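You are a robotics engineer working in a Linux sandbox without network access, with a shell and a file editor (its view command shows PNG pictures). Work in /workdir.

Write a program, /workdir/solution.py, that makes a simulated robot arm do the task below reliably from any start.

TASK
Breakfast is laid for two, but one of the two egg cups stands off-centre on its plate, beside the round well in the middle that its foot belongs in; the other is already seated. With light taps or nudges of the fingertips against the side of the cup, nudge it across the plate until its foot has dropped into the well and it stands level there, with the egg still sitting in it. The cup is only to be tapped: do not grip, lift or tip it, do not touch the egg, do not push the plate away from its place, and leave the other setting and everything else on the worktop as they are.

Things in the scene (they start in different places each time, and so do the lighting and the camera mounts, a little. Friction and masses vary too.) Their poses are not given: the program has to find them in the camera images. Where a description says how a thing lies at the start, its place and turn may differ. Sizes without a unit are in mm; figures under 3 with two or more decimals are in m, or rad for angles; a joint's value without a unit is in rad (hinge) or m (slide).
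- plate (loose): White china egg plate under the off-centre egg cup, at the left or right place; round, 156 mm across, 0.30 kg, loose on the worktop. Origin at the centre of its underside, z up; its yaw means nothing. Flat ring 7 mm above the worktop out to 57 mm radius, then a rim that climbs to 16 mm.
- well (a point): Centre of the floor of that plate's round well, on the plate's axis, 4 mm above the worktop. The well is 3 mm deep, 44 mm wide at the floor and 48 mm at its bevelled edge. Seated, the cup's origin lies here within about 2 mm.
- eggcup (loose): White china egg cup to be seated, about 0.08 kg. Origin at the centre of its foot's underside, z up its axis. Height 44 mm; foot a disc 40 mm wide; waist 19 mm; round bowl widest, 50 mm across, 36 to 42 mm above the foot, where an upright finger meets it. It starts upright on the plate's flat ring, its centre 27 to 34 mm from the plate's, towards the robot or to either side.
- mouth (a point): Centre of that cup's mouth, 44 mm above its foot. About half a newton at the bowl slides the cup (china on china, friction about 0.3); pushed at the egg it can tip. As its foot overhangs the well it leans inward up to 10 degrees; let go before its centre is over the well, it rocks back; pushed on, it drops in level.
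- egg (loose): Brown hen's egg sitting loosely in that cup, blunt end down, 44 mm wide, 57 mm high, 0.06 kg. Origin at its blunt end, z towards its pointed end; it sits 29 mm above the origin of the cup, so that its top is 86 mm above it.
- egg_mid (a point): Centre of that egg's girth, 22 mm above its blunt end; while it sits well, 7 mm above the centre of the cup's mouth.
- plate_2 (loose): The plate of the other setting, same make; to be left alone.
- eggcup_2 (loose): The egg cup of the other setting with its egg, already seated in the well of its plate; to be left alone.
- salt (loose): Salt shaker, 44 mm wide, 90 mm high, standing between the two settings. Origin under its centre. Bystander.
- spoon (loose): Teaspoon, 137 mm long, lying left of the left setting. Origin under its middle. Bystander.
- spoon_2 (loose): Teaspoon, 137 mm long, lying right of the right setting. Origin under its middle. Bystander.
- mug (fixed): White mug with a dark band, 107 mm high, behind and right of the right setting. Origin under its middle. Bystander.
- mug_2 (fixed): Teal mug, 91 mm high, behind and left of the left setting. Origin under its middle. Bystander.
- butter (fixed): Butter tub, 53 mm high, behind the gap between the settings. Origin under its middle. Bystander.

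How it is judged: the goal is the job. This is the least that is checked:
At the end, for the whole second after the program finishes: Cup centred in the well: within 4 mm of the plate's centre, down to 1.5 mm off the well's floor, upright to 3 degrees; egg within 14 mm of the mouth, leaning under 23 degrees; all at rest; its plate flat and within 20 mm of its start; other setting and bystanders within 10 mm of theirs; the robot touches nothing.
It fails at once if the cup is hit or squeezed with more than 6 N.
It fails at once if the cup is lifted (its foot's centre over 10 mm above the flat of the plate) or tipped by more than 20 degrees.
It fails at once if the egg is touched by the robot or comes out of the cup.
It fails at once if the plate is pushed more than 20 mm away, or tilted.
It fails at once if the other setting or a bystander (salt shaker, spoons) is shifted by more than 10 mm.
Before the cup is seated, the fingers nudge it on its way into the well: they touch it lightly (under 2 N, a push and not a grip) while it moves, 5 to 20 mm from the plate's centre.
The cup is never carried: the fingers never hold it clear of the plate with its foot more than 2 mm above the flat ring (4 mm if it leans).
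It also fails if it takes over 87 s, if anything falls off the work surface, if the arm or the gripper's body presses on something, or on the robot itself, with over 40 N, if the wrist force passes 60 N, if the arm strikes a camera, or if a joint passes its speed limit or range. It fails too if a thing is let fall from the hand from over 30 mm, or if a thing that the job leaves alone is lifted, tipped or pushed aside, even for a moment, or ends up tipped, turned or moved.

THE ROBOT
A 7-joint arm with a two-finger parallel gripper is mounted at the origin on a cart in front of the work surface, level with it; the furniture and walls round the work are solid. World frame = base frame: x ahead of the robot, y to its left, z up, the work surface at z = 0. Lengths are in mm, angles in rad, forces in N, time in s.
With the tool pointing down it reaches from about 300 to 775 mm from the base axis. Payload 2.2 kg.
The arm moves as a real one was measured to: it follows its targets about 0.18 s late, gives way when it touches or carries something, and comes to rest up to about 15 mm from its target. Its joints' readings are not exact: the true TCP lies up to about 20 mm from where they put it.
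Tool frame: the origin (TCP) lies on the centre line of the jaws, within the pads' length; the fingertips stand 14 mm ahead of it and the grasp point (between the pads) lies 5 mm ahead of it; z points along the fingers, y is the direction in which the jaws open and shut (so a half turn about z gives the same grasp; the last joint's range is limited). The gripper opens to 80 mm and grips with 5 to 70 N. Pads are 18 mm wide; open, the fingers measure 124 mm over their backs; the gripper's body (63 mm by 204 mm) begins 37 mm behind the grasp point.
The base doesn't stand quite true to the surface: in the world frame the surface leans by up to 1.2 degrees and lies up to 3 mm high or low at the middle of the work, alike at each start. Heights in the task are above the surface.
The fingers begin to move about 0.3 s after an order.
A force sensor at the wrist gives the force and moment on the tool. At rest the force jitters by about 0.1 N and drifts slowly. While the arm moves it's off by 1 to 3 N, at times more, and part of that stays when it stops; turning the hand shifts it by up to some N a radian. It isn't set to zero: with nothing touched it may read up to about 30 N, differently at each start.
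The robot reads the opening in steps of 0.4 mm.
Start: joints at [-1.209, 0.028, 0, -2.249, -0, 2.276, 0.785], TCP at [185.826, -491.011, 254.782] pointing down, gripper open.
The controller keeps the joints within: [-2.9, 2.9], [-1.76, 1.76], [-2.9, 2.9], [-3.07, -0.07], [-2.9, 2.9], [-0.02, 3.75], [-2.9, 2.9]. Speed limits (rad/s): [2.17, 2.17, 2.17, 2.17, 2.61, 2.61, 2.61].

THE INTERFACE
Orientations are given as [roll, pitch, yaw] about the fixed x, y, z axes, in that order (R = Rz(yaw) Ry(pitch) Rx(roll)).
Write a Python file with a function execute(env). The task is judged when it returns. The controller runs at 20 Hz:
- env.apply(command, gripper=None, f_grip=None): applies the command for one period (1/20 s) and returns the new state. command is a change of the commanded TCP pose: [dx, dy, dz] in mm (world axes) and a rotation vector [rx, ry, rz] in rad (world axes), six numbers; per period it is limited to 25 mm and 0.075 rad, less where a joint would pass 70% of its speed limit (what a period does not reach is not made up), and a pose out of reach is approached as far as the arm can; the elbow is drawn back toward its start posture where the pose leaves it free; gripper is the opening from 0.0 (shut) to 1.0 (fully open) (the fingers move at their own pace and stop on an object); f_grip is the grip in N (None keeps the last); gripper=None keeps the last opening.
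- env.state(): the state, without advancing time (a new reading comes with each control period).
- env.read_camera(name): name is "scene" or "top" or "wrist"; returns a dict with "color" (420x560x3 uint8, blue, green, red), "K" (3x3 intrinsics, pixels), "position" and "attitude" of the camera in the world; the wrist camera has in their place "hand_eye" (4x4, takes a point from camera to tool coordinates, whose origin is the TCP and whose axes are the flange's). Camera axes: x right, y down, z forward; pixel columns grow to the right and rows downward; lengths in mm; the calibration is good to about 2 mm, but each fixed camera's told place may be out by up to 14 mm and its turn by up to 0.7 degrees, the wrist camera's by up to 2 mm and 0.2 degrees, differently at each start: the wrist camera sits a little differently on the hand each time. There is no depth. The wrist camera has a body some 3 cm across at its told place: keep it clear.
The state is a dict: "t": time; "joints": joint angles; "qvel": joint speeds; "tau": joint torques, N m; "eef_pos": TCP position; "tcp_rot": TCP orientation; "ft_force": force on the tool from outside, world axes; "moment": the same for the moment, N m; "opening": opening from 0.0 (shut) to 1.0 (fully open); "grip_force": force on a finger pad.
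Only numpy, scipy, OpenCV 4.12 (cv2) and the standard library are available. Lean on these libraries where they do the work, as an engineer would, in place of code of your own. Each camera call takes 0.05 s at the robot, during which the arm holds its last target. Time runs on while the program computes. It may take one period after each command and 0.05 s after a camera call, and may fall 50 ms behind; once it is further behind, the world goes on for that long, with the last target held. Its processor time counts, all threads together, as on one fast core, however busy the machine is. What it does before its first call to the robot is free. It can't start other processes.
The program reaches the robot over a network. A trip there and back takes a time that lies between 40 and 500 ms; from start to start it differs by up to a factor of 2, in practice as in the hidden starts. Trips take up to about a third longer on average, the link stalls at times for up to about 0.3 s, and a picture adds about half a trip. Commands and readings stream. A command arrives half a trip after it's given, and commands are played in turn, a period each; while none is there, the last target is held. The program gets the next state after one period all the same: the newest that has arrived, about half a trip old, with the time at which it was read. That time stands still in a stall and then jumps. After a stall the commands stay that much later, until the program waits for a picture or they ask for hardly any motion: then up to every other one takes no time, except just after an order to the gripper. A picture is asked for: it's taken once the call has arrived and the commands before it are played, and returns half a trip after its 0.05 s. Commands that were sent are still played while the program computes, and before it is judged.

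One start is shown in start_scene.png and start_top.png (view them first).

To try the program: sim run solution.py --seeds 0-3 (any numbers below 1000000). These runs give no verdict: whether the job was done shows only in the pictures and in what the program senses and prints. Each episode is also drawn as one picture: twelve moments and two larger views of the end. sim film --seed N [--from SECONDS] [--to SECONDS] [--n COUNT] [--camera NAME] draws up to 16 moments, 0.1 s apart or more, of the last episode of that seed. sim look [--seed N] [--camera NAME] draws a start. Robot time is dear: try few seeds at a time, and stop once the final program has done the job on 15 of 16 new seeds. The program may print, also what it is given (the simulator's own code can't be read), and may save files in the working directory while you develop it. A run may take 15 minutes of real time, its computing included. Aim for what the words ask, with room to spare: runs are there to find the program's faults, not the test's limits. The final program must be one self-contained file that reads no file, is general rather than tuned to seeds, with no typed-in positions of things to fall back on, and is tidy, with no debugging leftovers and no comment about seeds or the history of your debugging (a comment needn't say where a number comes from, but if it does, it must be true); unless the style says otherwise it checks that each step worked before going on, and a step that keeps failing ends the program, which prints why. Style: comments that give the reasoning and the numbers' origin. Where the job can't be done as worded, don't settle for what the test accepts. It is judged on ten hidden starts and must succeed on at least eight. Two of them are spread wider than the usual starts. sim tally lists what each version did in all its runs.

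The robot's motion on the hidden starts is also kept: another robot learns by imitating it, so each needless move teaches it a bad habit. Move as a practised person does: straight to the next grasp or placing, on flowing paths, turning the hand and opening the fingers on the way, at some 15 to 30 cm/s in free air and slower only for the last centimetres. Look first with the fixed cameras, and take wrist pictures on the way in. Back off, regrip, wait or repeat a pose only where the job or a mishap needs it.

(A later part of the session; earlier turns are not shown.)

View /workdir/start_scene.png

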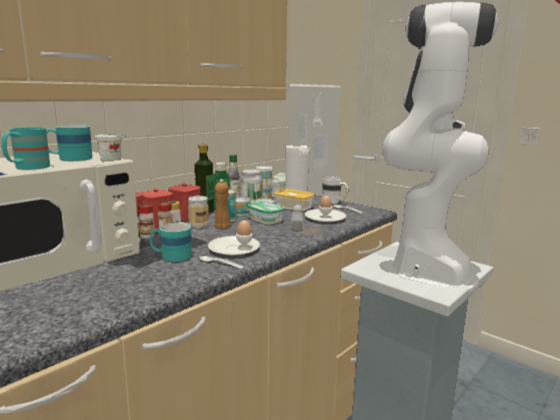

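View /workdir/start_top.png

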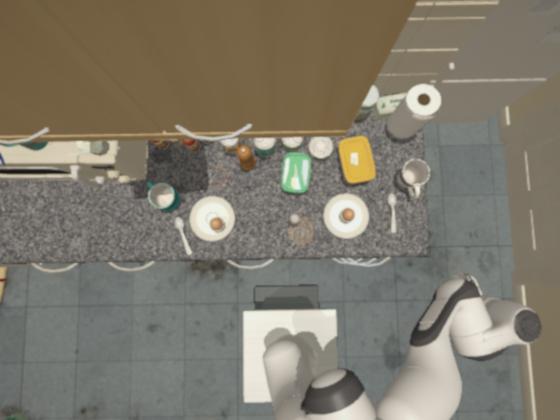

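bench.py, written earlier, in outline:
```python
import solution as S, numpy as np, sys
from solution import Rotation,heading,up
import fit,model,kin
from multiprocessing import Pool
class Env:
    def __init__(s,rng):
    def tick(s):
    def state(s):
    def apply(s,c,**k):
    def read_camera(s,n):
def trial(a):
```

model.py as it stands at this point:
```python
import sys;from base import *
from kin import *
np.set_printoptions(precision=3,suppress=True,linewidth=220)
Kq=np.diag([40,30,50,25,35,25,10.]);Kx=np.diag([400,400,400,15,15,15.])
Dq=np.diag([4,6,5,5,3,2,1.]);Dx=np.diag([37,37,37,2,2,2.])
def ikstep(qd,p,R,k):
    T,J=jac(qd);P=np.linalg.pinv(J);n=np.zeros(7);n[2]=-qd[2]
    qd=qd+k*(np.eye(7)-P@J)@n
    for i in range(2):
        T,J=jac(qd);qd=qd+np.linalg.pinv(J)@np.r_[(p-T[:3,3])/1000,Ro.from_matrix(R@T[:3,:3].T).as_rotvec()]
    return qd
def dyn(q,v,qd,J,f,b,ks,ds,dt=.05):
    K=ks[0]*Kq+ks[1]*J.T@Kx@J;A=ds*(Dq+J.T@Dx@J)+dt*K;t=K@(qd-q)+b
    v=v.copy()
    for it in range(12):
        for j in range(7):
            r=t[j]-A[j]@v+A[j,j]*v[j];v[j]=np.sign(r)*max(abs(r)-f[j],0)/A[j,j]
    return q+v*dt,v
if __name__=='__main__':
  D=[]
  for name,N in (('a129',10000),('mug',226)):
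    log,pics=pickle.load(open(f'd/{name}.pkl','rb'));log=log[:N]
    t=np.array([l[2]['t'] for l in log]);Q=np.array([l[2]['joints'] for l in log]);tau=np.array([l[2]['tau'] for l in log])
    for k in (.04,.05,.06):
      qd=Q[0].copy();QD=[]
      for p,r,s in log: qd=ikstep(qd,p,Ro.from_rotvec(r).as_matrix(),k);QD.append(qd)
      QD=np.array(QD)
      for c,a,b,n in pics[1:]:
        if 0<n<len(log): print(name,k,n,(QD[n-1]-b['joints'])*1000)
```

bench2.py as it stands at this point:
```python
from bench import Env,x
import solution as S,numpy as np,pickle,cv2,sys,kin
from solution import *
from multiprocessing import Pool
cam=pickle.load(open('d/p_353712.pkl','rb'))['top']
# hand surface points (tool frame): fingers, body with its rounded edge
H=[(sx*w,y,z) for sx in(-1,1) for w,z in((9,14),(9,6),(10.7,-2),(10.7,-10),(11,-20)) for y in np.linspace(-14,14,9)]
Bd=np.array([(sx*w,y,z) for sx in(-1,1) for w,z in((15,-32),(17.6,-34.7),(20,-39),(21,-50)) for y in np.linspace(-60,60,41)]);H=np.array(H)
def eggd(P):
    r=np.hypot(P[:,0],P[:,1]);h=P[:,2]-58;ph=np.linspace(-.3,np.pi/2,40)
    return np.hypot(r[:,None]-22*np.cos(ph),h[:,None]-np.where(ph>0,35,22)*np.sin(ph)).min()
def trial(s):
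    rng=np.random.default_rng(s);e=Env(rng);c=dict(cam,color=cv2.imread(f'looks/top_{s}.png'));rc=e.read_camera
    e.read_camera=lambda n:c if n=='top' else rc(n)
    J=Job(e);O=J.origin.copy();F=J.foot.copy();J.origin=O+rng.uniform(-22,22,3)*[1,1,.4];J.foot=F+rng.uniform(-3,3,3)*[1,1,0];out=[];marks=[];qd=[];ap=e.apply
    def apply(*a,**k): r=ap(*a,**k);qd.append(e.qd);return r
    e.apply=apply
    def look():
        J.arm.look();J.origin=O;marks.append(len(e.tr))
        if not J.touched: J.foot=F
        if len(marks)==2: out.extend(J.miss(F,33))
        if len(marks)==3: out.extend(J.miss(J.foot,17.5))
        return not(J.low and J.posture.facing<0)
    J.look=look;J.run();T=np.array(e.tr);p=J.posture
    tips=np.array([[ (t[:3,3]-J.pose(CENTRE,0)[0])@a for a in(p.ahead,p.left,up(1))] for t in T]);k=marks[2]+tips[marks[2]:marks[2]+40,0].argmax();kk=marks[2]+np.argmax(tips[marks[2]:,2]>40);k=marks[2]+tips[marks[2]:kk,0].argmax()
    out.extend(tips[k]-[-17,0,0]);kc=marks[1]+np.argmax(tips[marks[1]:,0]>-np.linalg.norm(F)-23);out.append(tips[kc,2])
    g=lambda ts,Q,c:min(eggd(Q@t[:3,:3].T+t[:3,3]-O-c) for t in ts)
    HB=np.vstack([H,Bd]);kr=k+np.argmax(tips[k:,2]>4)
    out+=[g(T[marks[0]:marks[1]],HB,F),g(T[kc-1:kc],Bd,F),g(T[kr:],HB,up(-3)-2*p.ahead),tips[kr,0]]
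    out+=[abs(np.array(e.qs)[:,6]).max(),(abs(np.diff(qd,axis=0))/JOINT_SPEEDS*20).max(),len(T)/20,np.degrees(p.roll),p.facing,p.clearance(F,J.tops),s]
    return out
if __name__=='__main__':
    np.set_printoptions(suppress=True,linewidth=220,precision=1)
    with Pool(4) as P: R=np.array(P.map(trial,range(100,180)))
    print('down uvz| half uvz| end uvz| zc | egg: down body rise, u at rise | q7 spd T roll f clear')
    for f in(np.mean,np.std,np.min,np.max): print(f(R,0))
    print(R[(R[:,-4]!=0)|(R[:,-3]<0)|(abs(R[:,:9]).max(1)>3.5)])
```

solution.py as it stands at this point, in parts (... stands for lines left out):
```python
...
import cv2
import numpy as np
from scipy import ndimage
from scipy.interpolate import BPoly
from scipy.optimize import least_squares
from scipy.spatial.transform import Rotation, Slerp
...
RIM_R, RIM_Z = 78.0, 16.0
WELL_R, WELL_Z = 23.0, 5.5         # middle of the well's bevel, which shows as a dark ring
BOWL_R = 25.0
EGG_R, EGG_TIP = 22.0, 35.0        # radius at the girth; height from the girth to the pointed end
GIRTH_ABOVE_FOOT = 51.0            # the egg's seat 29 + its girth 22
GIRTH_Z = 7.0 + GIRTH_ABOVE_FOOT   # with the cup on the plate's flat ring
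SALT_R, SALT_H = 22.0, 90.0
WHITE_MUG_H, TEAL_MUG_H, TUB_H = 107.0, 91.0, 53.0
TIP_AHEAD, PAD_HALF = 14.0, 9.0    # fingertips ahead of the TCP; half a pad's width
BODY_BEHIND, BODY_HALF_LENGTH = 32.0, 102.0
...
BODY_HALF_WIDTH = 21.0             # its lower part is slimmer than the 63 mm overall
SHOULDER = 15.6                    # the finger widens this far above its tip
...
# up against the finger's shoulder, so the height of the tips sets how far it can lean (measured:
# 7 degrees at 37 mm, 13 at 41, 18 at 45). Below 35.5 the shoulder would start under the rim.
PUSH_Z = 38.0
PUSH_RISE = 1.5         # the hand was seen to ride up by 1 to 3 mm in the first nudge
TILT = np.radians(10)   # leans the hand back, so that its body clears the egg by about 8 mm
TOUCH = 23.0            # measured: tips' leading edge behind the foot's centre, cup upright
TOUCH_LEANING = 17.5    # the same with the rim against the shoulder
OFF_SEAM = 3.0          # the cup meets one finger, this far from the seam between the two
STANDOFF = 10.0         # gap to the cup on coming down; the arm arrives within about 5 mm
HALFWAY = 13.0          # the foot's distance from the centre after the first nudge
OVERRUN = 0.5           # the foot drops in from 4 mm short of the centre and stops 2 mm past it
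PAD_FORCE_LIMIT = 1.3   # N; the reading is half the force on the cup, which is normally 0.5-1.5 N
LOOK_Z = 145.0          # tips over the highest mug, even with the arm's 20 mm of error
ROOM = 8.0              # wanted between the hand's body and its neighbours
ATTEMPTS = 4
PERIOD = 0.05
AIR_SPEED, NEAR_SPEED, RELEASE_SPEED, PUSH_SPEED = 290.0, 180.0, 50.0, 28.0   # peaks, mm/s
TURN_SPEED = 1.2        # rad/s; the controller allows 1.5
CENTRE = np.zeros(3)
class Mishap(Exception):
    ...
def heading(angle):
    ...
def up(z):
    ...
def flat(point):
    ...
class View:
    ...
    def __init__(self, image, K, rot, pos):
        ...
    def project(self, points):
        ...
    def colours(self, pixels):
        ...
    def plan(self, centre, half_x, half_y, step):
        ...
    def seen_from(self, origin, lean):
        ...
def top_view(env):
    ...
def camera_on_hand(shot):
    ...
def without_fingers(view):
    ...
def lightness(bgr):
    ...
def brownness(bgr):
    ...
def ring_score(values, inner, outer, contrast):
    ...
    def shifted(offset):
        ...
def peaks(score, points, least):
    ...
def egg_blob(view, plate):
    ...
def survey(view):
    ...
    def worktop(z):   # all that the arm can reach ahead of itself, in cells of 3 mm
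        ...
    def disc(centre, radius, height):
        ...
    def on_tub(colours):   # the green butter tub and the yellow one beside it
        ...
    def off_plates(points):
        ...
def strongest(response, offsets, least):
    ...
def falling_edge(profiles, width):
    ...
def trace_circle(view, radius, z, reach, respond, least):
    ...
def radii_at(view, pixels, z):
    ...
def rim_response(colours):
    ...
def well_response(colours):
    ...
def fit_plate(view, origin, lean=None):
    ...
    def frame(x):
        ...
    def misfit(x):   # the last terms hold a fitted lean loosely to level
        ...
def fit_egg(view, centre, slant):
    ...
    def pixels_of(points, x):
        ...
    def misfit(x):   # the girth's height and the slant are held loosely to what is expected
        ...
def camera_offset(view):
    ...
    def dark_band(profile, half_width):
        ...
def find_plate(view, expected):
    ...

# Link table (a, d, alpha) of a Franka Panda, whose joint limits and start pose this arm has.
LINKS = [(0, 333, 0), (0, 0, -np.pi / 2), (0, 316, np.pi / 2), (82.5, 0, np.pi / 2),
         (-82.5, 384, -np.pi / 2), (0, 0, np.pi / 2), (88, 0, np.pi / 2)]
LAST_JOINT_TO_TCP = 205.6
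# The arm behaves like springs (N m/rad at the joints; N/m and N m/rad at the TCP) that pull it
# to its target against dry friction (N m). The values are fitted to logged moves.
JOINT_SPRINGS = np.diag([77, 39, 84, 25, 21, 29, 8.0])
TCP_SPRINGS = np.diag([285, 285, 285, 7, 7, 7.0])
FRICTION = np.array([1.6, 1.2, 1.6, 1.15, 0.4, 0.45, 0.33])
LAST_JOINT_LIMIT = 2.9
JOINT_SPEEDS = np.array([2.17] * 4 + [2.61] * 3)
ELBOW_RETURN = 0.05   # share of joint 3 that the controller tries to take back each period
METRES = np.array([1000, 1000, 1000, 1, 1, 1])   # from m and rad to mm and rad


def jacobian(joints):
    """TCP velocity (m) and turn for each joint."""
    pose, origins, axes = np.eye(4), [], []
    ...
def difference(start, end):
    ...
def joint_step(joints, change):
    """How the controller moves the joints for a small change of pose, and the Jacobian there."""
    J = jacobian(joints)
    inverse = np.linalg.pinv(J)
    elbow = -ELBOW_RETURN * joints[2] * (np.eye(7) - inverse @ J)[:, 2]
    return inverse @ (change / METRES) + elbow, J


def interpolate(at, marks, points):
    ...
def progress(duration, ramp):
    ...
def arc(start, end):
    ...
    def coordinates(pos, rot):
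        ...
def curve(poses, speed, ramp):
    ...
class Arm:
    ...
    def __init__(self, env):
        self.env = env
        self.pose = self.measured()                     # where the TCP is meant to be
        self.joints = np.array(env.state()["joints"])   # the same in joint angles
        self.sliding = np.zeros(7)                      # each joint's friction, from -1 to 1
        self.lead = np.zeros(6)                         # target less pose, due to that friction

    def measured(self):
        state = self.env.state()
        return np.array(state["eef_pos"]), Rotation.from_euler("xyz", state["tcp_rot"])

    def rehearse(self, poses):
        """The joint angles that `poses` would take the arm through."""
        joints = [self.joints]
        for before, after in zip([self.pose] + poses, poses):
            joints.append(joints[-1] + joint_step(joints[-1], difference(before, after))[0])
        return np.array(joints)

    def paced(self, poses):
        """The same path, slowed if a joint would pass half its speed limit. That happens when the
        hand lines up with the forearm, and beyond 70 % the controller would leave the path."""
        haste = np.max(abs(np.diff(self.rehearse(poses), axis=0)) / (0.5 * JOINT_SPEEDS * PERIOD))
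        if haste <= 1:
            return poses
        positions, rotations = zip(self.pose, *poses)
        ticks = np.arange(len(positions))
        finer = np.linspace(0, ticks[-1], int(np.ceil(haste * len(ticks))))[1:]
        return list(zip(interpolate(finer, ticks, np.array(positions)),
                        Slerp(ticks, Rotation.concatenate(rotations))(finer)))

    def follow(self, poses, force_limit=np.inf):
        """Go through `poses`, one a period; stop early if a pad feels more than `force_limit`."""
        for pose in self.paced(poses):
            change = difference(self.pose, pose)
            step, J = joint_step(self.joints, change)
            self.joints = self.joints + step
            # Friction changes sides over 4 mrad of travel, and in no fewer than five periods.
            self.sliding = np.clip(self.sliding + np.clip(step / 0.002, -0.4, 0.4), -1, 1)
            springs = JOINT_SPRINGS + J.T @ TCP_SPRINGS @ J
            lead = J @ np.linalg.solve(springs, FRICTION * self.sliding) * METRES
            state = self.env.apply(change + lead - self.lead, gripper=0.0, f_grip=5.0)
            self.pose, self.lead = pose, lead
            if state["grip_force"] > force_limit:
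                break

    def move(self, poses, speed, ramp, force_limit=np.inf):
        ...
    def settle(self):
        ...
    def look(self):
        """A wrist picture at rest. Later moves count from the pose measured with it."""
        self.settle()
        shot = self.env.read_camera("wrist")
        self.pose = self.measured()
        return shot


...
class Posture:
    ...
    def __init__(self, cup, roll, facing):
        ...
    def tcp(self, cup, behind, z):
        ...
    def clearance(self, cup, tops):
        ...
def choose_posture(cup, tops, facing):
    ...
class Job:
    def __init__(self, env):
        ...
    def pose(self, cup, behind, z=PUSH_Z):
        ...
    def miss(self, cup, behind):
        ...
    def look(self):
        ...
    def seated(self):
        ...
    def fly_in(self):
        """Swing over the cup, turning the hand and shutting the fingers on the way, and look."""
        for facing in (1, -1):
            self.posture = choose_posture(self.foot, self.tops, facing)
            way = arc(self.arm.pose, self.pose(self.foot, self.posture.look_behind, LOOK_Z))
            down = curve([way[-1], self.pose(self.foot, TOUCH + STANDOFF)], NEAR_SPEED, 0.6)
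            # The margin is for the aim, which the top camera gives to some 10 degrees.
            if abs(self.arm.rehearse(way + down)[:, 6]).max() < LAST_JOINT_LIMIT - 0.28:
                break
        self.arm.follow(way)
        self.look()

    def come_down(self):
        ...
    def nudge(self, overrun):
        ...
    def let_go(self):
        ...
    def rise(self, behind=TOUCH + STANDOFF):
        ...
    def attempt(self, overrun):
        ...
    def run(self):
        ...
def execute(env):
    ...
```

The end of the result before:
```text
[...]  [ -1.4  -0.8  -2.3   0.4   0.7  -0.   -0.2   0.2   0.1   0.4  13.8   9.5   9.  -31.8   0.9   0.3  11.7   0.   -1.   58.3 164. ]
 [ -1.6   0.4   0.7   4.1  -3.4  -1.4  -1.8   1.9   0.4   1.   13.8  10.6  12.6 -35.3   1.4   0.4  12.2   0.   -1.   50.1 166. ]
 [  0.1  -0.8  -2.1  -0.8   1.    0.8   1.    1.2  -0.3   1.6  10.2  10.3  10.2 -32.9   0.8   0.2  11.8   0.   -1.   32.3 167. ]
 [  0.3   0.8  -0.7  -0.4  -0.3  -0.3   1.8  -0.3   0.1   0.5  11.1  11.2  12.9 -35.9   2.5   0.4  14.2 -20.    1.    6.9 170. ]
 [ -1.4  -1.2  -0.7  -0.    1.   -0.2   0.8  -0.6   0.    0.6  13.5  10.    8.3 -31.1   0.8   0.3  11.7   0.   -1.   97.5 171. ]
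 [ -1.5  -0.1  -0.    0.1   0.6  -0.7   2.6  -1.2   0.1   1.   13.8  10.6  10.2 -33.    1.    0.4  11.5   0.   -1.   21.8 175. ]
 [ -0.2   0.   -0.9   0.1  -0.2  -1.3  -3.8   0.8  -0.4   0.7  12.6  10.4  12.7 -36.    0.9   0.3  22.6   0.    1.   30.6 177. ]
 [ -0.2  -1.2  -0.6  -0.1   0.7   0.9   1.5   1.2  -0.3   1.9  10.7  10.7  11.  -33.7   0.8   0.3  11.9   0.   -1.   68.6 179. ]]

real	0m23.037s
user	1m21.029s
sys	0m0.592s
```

```bash
cd /workdir; cat > sing.py <<'E'
from bench import Env
import solution as S,numpy as np,pickle,cv2,sys
from solution import *
from multiprocessing import Pool
cam=pickle.load(open('d/p_353712.pkl','rb'))['top']
def trial(s):
    e=Env(np.random.default_rng(s));c=dict(cam,color=cv2.imread(f'looks/top_{s}.png'));e.read_camera=lambda n:c
    J=Job(e);out=[s,*J.origin[:2],np.degrees(np.arctan2(-J.foot[1],-J.foot[0]))]
    for tilt in (10,7,4):
        S.TILT=np.radians(tilt);J.posture=choose_posture(J.foot,J.tops,1)
        way=arc(J.arm.pose,J.pose(J.foot,15,LOOK_Z));n=len(way);way+=[way[-1]]*4
        way+=curve([way[-1],J.pose(J.foot,33)],NEAR_SPEED,.6);way+=[way[-1]]*4;way+=curve([way[-1],J.pose(CENTRE,17)],28,.3);way+=[way[-1]]*24;way+=curve([way[-1],J.pose(CENTRE,40),J.pose(CENTRE,40,145)],NEAR_SPEED,.6)
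        Q=J.arm.rehearse(way);sv=[np.linalg.svd(jacobian(q))[1][-1] for q in Q];sp=abs(np.diff(Q,axis=0))/JOINT_SPEEDS*20
        out+=[np.degrees(J.posture.roll),min(sv)*100,sp[:n].max(),sp[n:].max(),Q[:,6].max(),Q[:,5].max(),abs(Q[:,4]).max()]
    return out
np.set_printoptions(suppress=True,linewidth=250,precision=1)
with Pool(4) as P: R=np.array(P.map(trial,range(100,180)))
print('seed x y yaw | per tilt: roll, 100*minsv, swing spd, rest spd, q7, q6, q5');print(R[np.argsort(R[:,5])[:26]]);print([(R[:,k]>2.62).mean() for k in(8,15,22)])
E
OMP_NUM_THREADS=1 python3 sing.py; python3 - <<'E'
import pickle,numpy as np
from solution import *
np.set_printoptions(precision=2,suppress=True,linewidth=200)
log,pics=pickle.load(open('d/r339712.pkl','rb'));q=log[0][2]['joints'];prev=(log[0][0],Rotation.from_rotvec(log[0][1]));Q=[]
for p,r,s in log:
    cur=(p,Rotation.from_rotvec(r));q=q+joint_step(q,difference(prev,cur))[0];prev=cur;Q.append(q)
for c,a,b,n in pics[1:]: print(Q[n-1],b['joints'],np.linalg.svd(jacobian(b['joints']))[1][-1])
E
```

```text
seed x y yaw | per tilt: roll, 100*minsv, swing spd, rest spd, q7, q6, q5
[[ 111.   399.7   96.1    5.8    0.     0.1    0.3   26.2    5.3    3.2    4.9    0.     1.6    0.3    2.5    2.     3.2    1.2    0.     3.7    0.3    0.8    1.3    3.2    0.5]
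 [ 177.   400.2 -123.9   -4.7    0.     1.2    0.3    2.3    0.8    3.3    1.8    0.     4.3    0.3    0.6    0.8    3.2    0.4    0.     7.4    0.2    0.4    0.8    3.2    0.2]
 [ 138.   410.6  124.3   84.5  -20.     1.2    1.     2.6    0.8    4.6    1.3  -20.     0.9    0.6    3.5    0.8    3.7    0.9  -17.5    0.1    0.4   44.4    2.2    3.4    3.1]
 [ 118.   375.3 -229.2  -40.8    0.     1.5    0.3    1.7    2.1    3.3    1.4    0.     4.6    0.2    0.7    1.4    3.2    0.5    0.     7.6    0.2    0.3    1.2    3.1    0.3]
 [ 172.   423.9  -79.   -18.8    0.     1.5    0.3    2.9    2.5    3.2    1.8    0.     3.3    0.2    1.1    1.5    3.2    0.7    0.     5.8    0.2    0.4    1.2    3.1    0.4]
 [ 149.   402.7  131.7   23.9    0.     2.1    0.3    1.1    0.8    3.4    0.5    0.     3.9    0.3    0.5    0.8    3.3    0.3    0.     5.6    0.3    0.4    0.8    3.2    0.2]
 [ 147.   393.2 -134.8   -1.     0.     2.3    0.3    2.     0.8    3.2    1.7    0.     4.2    0.3    0.9    0.8    3.2    0.6    0.     8.     0.2    0.4    0.8    3.1    0.2]
 [ 141.   352.  -194.   -62.8    0.     2.8    0.3    1.6    2.8    3.1    1.6    0.     3.4    0.2    1.2    2.5    3.1    1.2    0.     4.5    0.2    0.7    2.     3.1    0.7]
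 [ 134.   436.1 -204.7   48.8  -15.     2.8    0.7    0.6    0.8    3.3    1.5  -15.     7.     0.5    0.3    0.8    3.3    0.6  -12.5   10.3    0.4    0.3    0.8    3.2    0.1]
 [ 106.   386.8 -209.7  -35.1    0.     3.     0.2    1.3    1.6    3.3    0.8    0.     5.4    0.2    0.6    1.3    3.2    0.4    0.     8.4    0.2    0.3    1.1    3.1    0.2]
 [ 123.   410.8 -111.7  -52.4   17.5    3.3    0.4    1.2    0.9    3.1    2.4   15.     3.6    0.3    1.1    1.1    3.1    2.1   15.     4.3    0.3    0.9    1.1    3.1    1.8]
 [ 161.   424.5 -107.6  -46.4   15.     3.5    0.3    1.2    0.9    3.1    2.2   12.5    3.1    0.3    1.1    1.2    3.2    1.8   12.5    3.9    0.3    0.8    1.1    3.1    1.5]
 [ 143.   424.8  193.1    7.1    0.     4.2    0.2    0.8    2.1    3.2    1.1    0.     6.5    0.2    0.5    1.7    3.1    0.7    0.     9.     0.2    0.3    1.5    3.1    0.4]
 [ 158.   414.4 -157.2    9.8    0.     4.3    0.3    0.8    0.8    3.2    1.1    0.     7.5    0.3    0.4    0.8    3.1    0.6    0.    11.7    0.2    0.3    0.8    3.1    0.2]
 [ 116.   422.7  181.7   49.7  -17.5    4.4    0.2    0.9    2.1    3.     2.   -15.     5.     0.2    0.9    1.8    3.     1.7  -12.5    6.     0.2    0.7    1.5    3.     1.4]
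 [ 107.   391.5  173.3   63.9    0.     4.8    0.3    0.7    0.8    3.1    1.1    0.     6.7    0.3    0.5    0.8    3.1    0.7    0.    10.8    0.3    0.3    0.8    3.1    0.2]
 [ 160.   361.6 -212.8    9.9    0.     4.9    0.4    0.8    0.8    3.1    1.2    0.     5.8    0.4    0.6    0.8    3.1    0.8    0.     9.7    0.3    0.3    0.8    3.1    0.3]
 [ 130.   426.  -148.8   -8.5    0.     5.4    0.2    0.3    0.8    3.3    0.4    0.     8.4    0.2    0.3    0.8    3.2    0.2    0.    10.6    0.2    0.3    0.8    3.1    0.1]
 [ 148.   409.6 -113.3   29.7    0.     5.6    0.4    0.6    0.8    3.1    1.1    0.     6.9    0.4    0.5    0.8    3.1    0.7    0.    11.     0.3    0.3    0.8    3.1    0.3]
 [ 170.   422.4 -180.1   62.5  -20.     5.9    1.     0.6    0.8    3.1    2.   -20.     4.3    1.     0.9    0.8    3.1    2.1  -20.     1.     0.8    3.3    0.8    3.3    2.2]
 [ 117.   413.2  199.5  -34.1    7.5    6.     0.3    0.6    3.1    3.1    1.3    5.     7.5    0.2    0.5    2.7    3.1    0.8    5.     9.2    0.2    0.3    2.4    3.1    0.5]
 [ 133.   448.9  190.9   -2.3    0.     6.2    0.2    0.5    2.1    3.1    1.     0.     8.5    0.2    0.4    1.8    3.1    0.6    0.    11.2    0.2    0.3    1.6    3.     0.4]
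 [ 157.   427.  -222.9  -36.9    0.     6.3    0.2    0.5    1.4    3.2    0.5    0.     9.1    0.2    0.3    1.3    3.1    0.3    0.    12.1    0.2    0.3    1.2    3.     0.2]
 [ 120.   472.5  171.3   40.6  -15.     6.7    0.2    0.6    1.9    3.     1.6  -15.     7.5    0.2    0.5    1.7    3.     1.4  -12.5    8.     0.2    0.4    1.4    3.     1.1]
 [ 166.   395.  -199.5  -73.     0.     6.8    0.3    0.5    2.7    3.     1.1    0.     7.4    0.3    0.4    2.4    3.     0.8    0.     9.5    0.3    0.3    2.1    3.     0.5]
 [ 159.   453.5 -160.   -52.2    0.     6.8    0.3    0.4    2.3    3.1    0.9    0.     9.     0.2    0.3    2.     3.     0.6    0.    11.9    0.2    0.3    1.8    3.     0.4]]
[np.float64(0.2875), np.float64(0.2), np.float64(0.125)]
[-0.24 -0.11  0.21 -2.83  1.08  3.01  0.55] [-0.29 -0.08  0.25 -2.79  1.13  2.99  0.49] 0.06617453058965429
[-0.03  0.3  -0.04 -2.54  2.31  3.02 -0.74] [ 0.02  0.28 -0.08 -2.56  2.16  3.   -0.57] 0.08123804052610648
[-0.13  0.35  0.01 -2.47  2.15  3.05 -0.59] [ 0.16  0.33 -0.26 -2.51  2.01  2.95 -0.4 ] 0.09154889040370763
[-0.16  0.37  0.02 -2.45  2.07  3.01 -0.55] [ 0.17  0.35 -0.3  -2.5   1.96  2.9  -0.38] 0.10106697102128427
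[-0.1   0.3  -0.02 -2.52  2.19  3.04 -0.67] [ 0.21  0.33 -0.31 -2.52  1.99  2.94 -0.4 ] 0.09416558739976971
[-0.21 -0.09  0.09 -2.79  1.09  3.02  0.47] [ 0.12 -0.05 -0.26 -2.73  1.08  3.    0.45] 0.054400135993095455
```

```bash
cd /workdir; cat > fitnull.py <<'E'
import pickle,numpy as np,sys
from solution import *
from multiprocessing import Pool
np.set_printoptions(precision=3,suppress=True,linewidth=200)
q0=np.array([-1.209, 0.028, 0, -2.249, -0, 2.276, 0.785])
D=[]
for n in sys.argv[1:]:
    log,pics=pickle.load(open(f'd/{n}.pkl','rb'));log=log[:400]
    P=[(p,Rotation.from_rotvec(r)) for p,r,s in log];ch=[np.zeros(6)]+[difference(a,b)/METRES for a,b in zip(P,P[1:])]
    t=np.array([l[2]['t'] for l in log]);Q=np.array([l[2]['joints'] for l in log])
    Qd=np.array([np.interp(t+.5,t,Q[:,j]) for j in range(7)]).T
    for c,a,b,k in pics[1:]:
        if 0<k<=len(log): Qd[max(k-10,0):k]=np.nan;Qd[k-1]=b['joints']
    D.append((ch,Qd,np.array([np.linalg.svd(jacobian(q))[2][-1] if np.isfinite(q[0]) else q for q in Qd])))
def res(x,per=False):
    out=[]
    for ch,Qd,N in D:
        q=q0.copy();o=[]
        for c in ch:
            J=jacobian(q);I=np.linalg.pinv(J);q=q+I@c+(np.eye(7)-I@J)@(x*(q0-q));o.append(q)
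        e=np.nan_to_num(((np.array(o)-Qd)*N).sum(1));w=np.where(np.isnan(np.roll(Qd[:,0],1)),1,.15);out.append(e*w)
    return out if per else np.concatenate(out)
if __name__=='__main__':
    P=Pool(4)
    def jc(x):
        r=P.map(res,[x]+[x+1e-4*e for e in np.eye(7)]);return (np.array(r[1:])-r[0]).T/1e-4
    x0=np.array([0,0,.05,0,0,0,0]);s=least_squares(res,x0,jc,loss='soft_l1',f_scale=.03,x_scale=.01,max_nfev=15);print(s.x)
    for x in(x0,s.x,np.array([0,0,.05,0,.05,0,0]),np.array([0,.05,.05,.05,.05,.05,0]),np.array([0,0,.05,0,.015,0,0])): print(x,[round(float(abs(r).max()),2) for r in res(x,True)],np.sqrt((res(x)**2).mean()))
E
OMP_NUM_THREADS=1 python3 fitnull.py a129 mug r327477 eL327477 r331665 r339712
```

```text
[ 0.001  0.004  0.036  0.149  0.03   0.042 -0.   ]
[0.   0.   0.05 0.   0.   0.   0.  ] [0.11, 0.05, 0.17, 0.32, 0.08, 0.51] 0.04005928136823713
[ 0.001  0.004  0.036  0.149  0.03   0.042 -0.   ] [0.01, 0.01, 0.04, 0.03, 0.02, 0.06] 0.0030826948146305383
[0.   0.   0.05 0.   0.05 0.   0.  ] [0.16, 0.19, 0.08, 0.09, 0.2, 0.23] 0.020127800209532275
[0.   0.05 0.05 0.05 0.05 0.05 0.  ] [0.15, 0.22, 0.08, 0.08, 0.22, 0.24] 0.02173767886152417
[0.    0.    0.05  0.    0.015 0.    0.   ] [0.13, 0.11, 0.08, 0.08, 0.12, 0.28] 0.021509636696860988
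```

```bash
cd /workdir; python3 - <<'E'
s=open('solution.py').read()
i=s.index('ELBOW_RETURN =');j=s.index('METRES =')
s=s[:i]+'''# Where the pose leaves the elbow free, the controller draws the joints back to the start posture
# by about these shares each period (also fitted to logged moves).
START_JOINTS = np.array([-1.209, 0.028, 0, -2.249, 0, 2.276, 0.785])
ELBOW_RETURN = np.array([0.001, 0.004, 0.036, 0.15, 0.03, 0.042, 0])
'''+s[j:]
s=s.replace("elbow = -ELBOW_RETURN * joints[2] * (np.eye(7) - inverse @ J)[:, 2]","elbow = (np.eye(7) - inverse @ J) @ (ELBOW_RETURN * (START_JOINTS - joints))")
open('solution.py','w').write(s)
s=open('model.py').read()
s=s.replace("n=np.zeros(7);n[2]=-qd[2]","n=np.array([0.001, 0.004, 0.036, 0.15, 0.03, 0.042, 0])*(q0-qd)/k")
open('model.py','w').write(s)
E
OMP_NUM_THREADS=1 python3 sing.py | cut -c1-200 | (head -16; tail -1); OMP_NUM_THREADS=1 python3 fit.py a129:9999 mug:226 r327477:999 r339712:999 eV327477:999 eL327477:999 r331665:999
```

```text
seed x y yaw | per tilt: roll, 100*minsv, swing spd, rest spd, q7, q6, q5
[[ 111.   399.7   96.1    5.8    0.     0.1    0.3   33.4    3.2    3.2    2.5    0.     1.3    0.3    2.9    2.1    3.2    1.4    0.     3.1    0.3    1.     1.4    3.2    0.6]
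 [ 177.   400.2 -123.9   -4.7    0.     0.7    0.3    1.8    0.8    3.3    1.8    0.     4.5    0.3    0.4    0.8    3.2    0.4    0.     6.8    0.2    0.4    0.8    3.2    0.2]
 [ 138.   410.6  124.3   84.5  -20.     1.2    1.     2.6    0.8    3.9    1.5  -20.     0.9    0.6    3.5    0.8    3.7    0.9  -17.5    0.1    0.4   28.6    0.8    4.1    5.3]
 [ 118.   375.3 -229.2  -40.8    0.     1.3    0.3    1.6    2.2    3.3    1.5    0.     4.3    0.2    0.7    1.4    3.2    0.6    0.     7.     0.2    0.4    1.2    3.1    0.3]
 [ 172.   423.9  -79.   -18.8    0.     1.4    0.2    3.2    2.5    3.2    1.8    0.     2.9    0.2    1.2    1.6    3.2    0.8    0.     5.1    0.2    0.6    1.3    3.1    0.4]
 [ 147.   393.2 -134.8   -1.     0.     2.     0.3    1.7    0.8    3.2    1.7    0.     4.5    0.3    0.5    0.8    3.2    0.6    0.     7.7    0.2    0.4    0.8    3.2    0.2]
 [ 149.   402.7  131.7   23.9    0.     2.2    0.3    0.6    0.8    3.4    0.4    0.     3.2    0.3    0.8    0.8    3.3    0.3    0.     4.6    0.3    0.5    0.9    3.2    0.3]
 [ 123.   410.8 -111.7  -52.4   17.5    2.3    0.4    1.4    1.     3.1    2.4   15.     3.1    0.3    1.3    1.2    3.1    2.1   15.     4.2    0.3    0.9    1.1    3.1    1.8]
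 [ 141.   352.  -194.   -62.8    0.     2.4    0.3    1.9    2.8    3.1    1.6    0.     3.1    0.2    1.3    2.5    3.1    1.3    0.     4.2    0.2    0.8    2.1    3.1    0.7]
 [ 161.   424.5 -107.6  -46.4   15.     2.7    0.3    1.4    1.     3.1    2.2   12.5    2.7    0.3    1.1    1.2    3.2    1.8   12.5    3.6    0.3    0.6    1.1    3.2    1.4]
 [ 106.   386.8 -209.7  -35.1    0.     2.8    0.2    1.3    1.6    3.3    0.9    0.     5.     0.2    0.6    1.3    3.2    0.5    0.     7.7    0.2    0.3    1.1    3.1    0.3]
 [ 116.   422.7  181.7   49.7  -17.5    3.5    0.2    1.     2.     3.     2.   -15.     4.4    0.2    1.     1.8    3.     1.8  -12.5    5.4    0.2    0.8    1.5    3.     1.5]
 [ 143.   424.8  193.1    7.1    0.     4.3    0.2    0.9    2.2    3.1    1.2    0.     5.9    0.2    0.6    1.8    3.1    0.8    0.     7.9    0.2    0.4    1.5    3.     0.5]
 [ 158.   414.4 -157.2    9.8    0.     4.5    0.3    0.6    0.8    3.2    1.     0.     7.9    0.3    0.3    0.8    3.1    0.5    0.    11.6    0.2    0.3    0.8    3.1    0.2]
 [ 160.   361.6 -212.8    9.9    0.     4.8    0.4    0.6    0.8    3.1    1.2    0.     6.2    0.4    0.4    0.8    3.1    0.7    0.    10.2    0.3    0.3    0.8    3.1    0.3]
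[np.float64(0.2875), np.float64(0.225), np.float64(0.1375)]
K [ 41.365  33.925  72.126  24.712  35.979  30.985   8.28  311.189   7.823] f [0.561 1.032 0.522 1.149 0.829 0.459 0.376] ds [0.979 0.413] b [ 0.109  0.579  0.424 -0.228 -0.386 -0.041  0.122] m 0.5947367322560778 dl [0.431 0.315 0.435 0.31  0.438 0.437 0.417]
[0.813 1.211 1.64  0.483 0.801 0.668 0.495 0.22  0.285 0.112 0.231 0.128]
[0.93  0.781 0.746 0.289 0.241 0.464 0.599 0.362 0.272 0.295 0.174 0.214]
[0.889 1.357 1.162 0.363 0.409 0.685 0.204 0.515 0.241 0.223 0.106 0.136]
[0.782 0.94  1.345 0.379 0.826 0.407 0.38  0.503 1.546 0.159 0.403 0.217]
[0.747 1.264 0.646 0.394 0.362 0.616 0.189 0.516 0.244 0.206 0.074 0.107]
[0.748 1.327 0.698 0.387 0.349 0.599 0.208 0.481 0.282 0.156 0.111 0.181]
[1.062 1.685 0.064 0.074 0.076 1.294 0.099 0.073 0.074 0.053 0.038 0.121]
[[ 0.3  0.2  0.7  0.9 -0.3]
 [-0.8 -1.1 -1.4 -1.4 -1.1]
 [-0.2  0.6 -0.8 -0.5 -0.5]]
[[-0.   1.1  1.3  1.7  0.7]
 [-1.  -0.9 -1.2 -2.8 -0.4]
 [ 0.8 -3.4 -4.  -4.2 -4.3]]
[[ 0.2  0.  -0.7  0.2  0.1  0.2  0.4  0.8  0.6  0.7]
 [-0.8 -1.2 -1.1 -1.8 -1.1 -1.2 -0.9 -1.1 -1.3 -1.5]
 [-0.3  0.6 -0.3 -0.6 -0.6 -1.1 -1.2 -1.1 -1.  -1. ]]
```

```bash
cd /workdir; python3 - <<'E'
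s=open('solution.py').read()
def between(a,b,new):
    global s
    i=s.index(a);j=s.index(b,i) if b else len(s);s=s[:i]+new+s[j:]
between('JOINT_SPRINGS =','LAST_JOINT_LIMIT','''JOINT_SPRINGS = np.diag([41, 34, 72, 25, 36, 31, 8.3])
TCP_SPRINGS = np.diag([310, 310, 310, 7.8, 7.8, 7.8])
FRICTION = np.array([0.56, 1.03, 0.52, 1.15, 0.83, 0.46, 0.38])
''')
between('TILT = np','OFF_SEAM =','''# Leaning the hand back keeps its body about 7 mm from the egg. Much more would line the hand up
# with the forearm at the near plates, where the wrist has to spin to follow.
TILT = np.radians(7)
TOUCH = 23.3            # from trial pushes: tips' leading edge behind the foot's centre, upright
TOUCH_LEANING = 18.3    # the same with the rim against the shoulder
''')
between('    def paced','    def follow','''    def paced(self, poses):
        """The same path, up to three times slower where a joint would pass half its speed limit.
        That happens as the hand lines up with the forearm; at 70 % the controller falls short."""
        haste = abs(np.diff(self.rehearse(poses), axis=0)) / (0.5 * JOINT_SPEEDS * PERIOD)
        periods = ndimage.maximum_filter1d(np.clip(haste.max(axis=1), 1, 3), 5)
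        if periods.max() == 1:
            return poses
        times = np.r_[0, np.cumsum(ndimage.uniform_filter1d(periods, 5))]
        ticks = np.linspace(0, times[-1], round(times[-1]) + 1)[1:]
        positions, rotations = zip(self.pose, *poses)
        return list(zip(interpolate(ticks, times, np.array(positions)),
                        Slerp(times, Rotation.concatenate(rotations))(ticks)))

''')
s=s.replace("    inverse = np.linalg.pinv(J)\n","    inverse = J.T @ np.linalg.inv(J @ J.T + 1e-4 * np.eye(6))   # damped: finite everywhere\n")
s=s.replace('''        self.pose = self.measured()                     # where the TCP is meant to be
        self.joints = np.array(env.state()["joints"])   # the same in joint angles
        self.sliding = np.zeros(7)                      # each joint's friction, from -1 to 1
        self.lead = np.zeros(6)                         # target less pose, due to that friction

    def measured(self):
        state = self.env.state()
        return np.array(state["eef_pos"]), Rotation.from_euler("xyz", state["tcp_rot"])
''','''        self.pose, self.joints = self.measured()   # where the arm is meant to be
        self.sliding = np.zeros(7)                 # each joint's friction, from -1 to 1
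        self.lead = np.zeros(6)                    # target less pose, due to that friction

    def measured(self):
        state = self.env.state()
        pose = np.array(state["eef_pos"]), Rotation.from_euler("xyz", state["tcp_rot"])
        return pose, np.array(state["joints"])
''').replace("        self.pose = self.measured()\n","        self.pose, self.joints = self.measured()\n")
open('solution.py','w').write(s)
E
sed -i 's/tips\[k\]-\[-17,0,0\]/tips[k]-[-17.8,0,0]/; s/J.miss(F,33)/J.miss(F,33.3)/; s/J.miss(J.foot,17.5)/J.miss(J.foot,18.3)/' bench2.py; OMP_NUM_THREADS=1 python3 bench2.py | head -5;  cat solution.py wrap.py > dev.py; sim run dev.py --seeds 111,112,138
```

```text
down uvz| half uvz| end uvz| zc | egg: down body rise, u at rise | q7 spd T roll f clear
[ -0.3  -0.5  -0.1   0.2   0.3  -0.8   0.1   0.1   0.1   0.8  11.7   7.9  11.5 -35.4   1.2   0.4  11.4  -0.7   0.6  45.5 139.5]
[ 0.8  1.1  0.8  0.6  0.8  0.6  0.3  0.8  0.2  0.5  1.   0.5  2.2  2.2  0.6  0.2  0.7  5.5  0.8 29.4 23.1]
[ -2.4  -3.9  -3.2  -1.3  -2.8  -2.   -0.9  -4.2  -0.6  -0.9   9.2   6.2   4.2 -38.6   0.8   0.2  10.1 -20.   -1.    5.7 100. ]
[  1.1   2.6   2.2   1.5   1.8   1.6   0.7   1.6   0.4   2.4  14.1   9.2  15.  -27.8   2.6   1.6  13.2  15.    1.  108.5 179. ]
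seed 111: ran (14.16 s, 0.06 s of it while the program computed)
  peaks (forces smoothed over 0.04 s; joint_speed as a share of its limit): {'wrist_N': 1.33, 'joint_speed': 0.51}
  printed:
    plate [453. 104.   4.] lean [-0.8 -1.4] yaw 6 roll 0.0 f 1 clear 23 cam [0.5 0.3 0.5]
     t 4.2 tip [-50.8 -11.4 138.5] q5-7 [0.2 2.8 0.8] grip 0.00 | egg [-28.7  -1. ] z 57.7 slant [0. 0.] own [-0.2  0.5] foot [-28.7  -1. ]
     t 6.6 tip [-62.5  -4.7  38.1] q5-7 [-0.6  3.2  1.4] grip 0.00 | egg [-28.6  -1.1] z 58.3 slant [0. 0.] own [-0.4 -0.6] foot [-28.6  -1.1]
     t 8.8 tip [-30.2  -1.3  38.2] q5-7 [-0.4  3.1  1.2] grip 0.35 | egg [-5.9 -0.2] z 57.3 slant [ 7.9 -1. ] own [-0.4 -0.5] foot [-12.9   0.6]
     t 11.0 tip [-33.    3.2  37.3] q5-7 [-0.3  3.1  1.1] grip 0.00 | egg [0.7 1.4] z 55.4 slant [-0.1  0.1] own [-0.4 -0.5] foot [0.8 1.3]
    The cup stands level in its well.
    log r366179
seed 112: ran (14.18 s, 0.18 s of it while the program computed)
  peaks (forces smoothed over 0.04 s; joint_speed as a share of its limit): {'wrist_N': 1.31, 'joint_speed': 0.22}
  printed:
    plate [494. 215.   2.] lean [-1.  -1.6] yaw -78 roll 0.0 f -1 clear 39 cam [ 0.1 -0.3  0. ]
     t 5.0 tip [-21.9  -3.7 141. ] q5-7 [-0.3  2.4 -0.2] grip 0.00 | egg [-31.   0.] z 57.4 slant [0. 0.] own [ 0.8 -0.3] foot [-31.   0.]
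     t 7.1 tip [-59.3   0.3  35.5] q5-7 [-0.4  2.6 -0.1] grip 0.00
     t 9.2 tip [-31.9   4.5  39.8] q5-7 [-0.3  2.6 -0.2] grip 0.39
    plate [490. 219.   3.] lean [-1.  -1.6] yaw -78 roll 0.0 f -1 clear 71 cam [ 0.1 -0.3  0. ]
     t 12.4 tip [ 32.7  -0.  144.1] q5-7 [-0.2  2.5 -0.4] grip 0.00 | egg [ 1.  -2.2] z 55.0 slant [-0.8  0.6] own [ 0.8 -0.3] foot [ 1.7 -2.7]
    The cup stands level in its well.
    log r331665
seed 138: ran (13.32 s, 0.11 s of it while the program computed)
  peaks (forces smoothed over 0.04 s; joint_speed as a share of its limit): {'wrist_N': 1.3, 'joint_speed': 0.56}
  printed:
    plate [461. 107.   3.] lean [-1.1 -0.8] yaw 84 roll -17.5 f 1 clear 9 cam [-0.6  3.   0.1]
     t 3.9 tip [-49.8   7.5 138.7] q5-7 [ 0.6  3.  -1. ] grip 0.00 | egg [-32.2   0.9] z 57.7 slant [0. 0.] own [0.8 0.3] foot [-32.2   0.9]
     t 5.7 tip [-67.    0.6  37.2] q5-7 [ 0.7  3.4 -1.2] grip 0.00 | egg [-32.1   0.4] z 58.3 slant [0. 0.] own [-0.3  0.3] foot [-32.1   0.4]
     t 8.1 tip [-34.5  -2.2  36.6] q5-7 [ 0.4  3.4 -0.9] grip 0.14 | egg [-7.6  1.1] z 58.3 slant [11.4  0.9] own [-0.3  0.3] foot [-17.8   0.3]
     t 10.3 tip [-33.9  -0.1  37.9] q5-7 [ 0.2  3.4 -0.7] grip 0.00 | egg [-0.9  2.1] z 55.6 slant [-0.3 -0.1] own [-0.3  0.3] foot [-0.6  2.3]
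    The cup stands level in its well.
    log r348847
seed 111 drawn, picture: /workdir/pics/film_12_111.png
seed 112 drawn, picture: /workdir/pics/film_12_112.png
seed 138 drawn, picture: /workdir/pics/film_12_138.png
3 run
```

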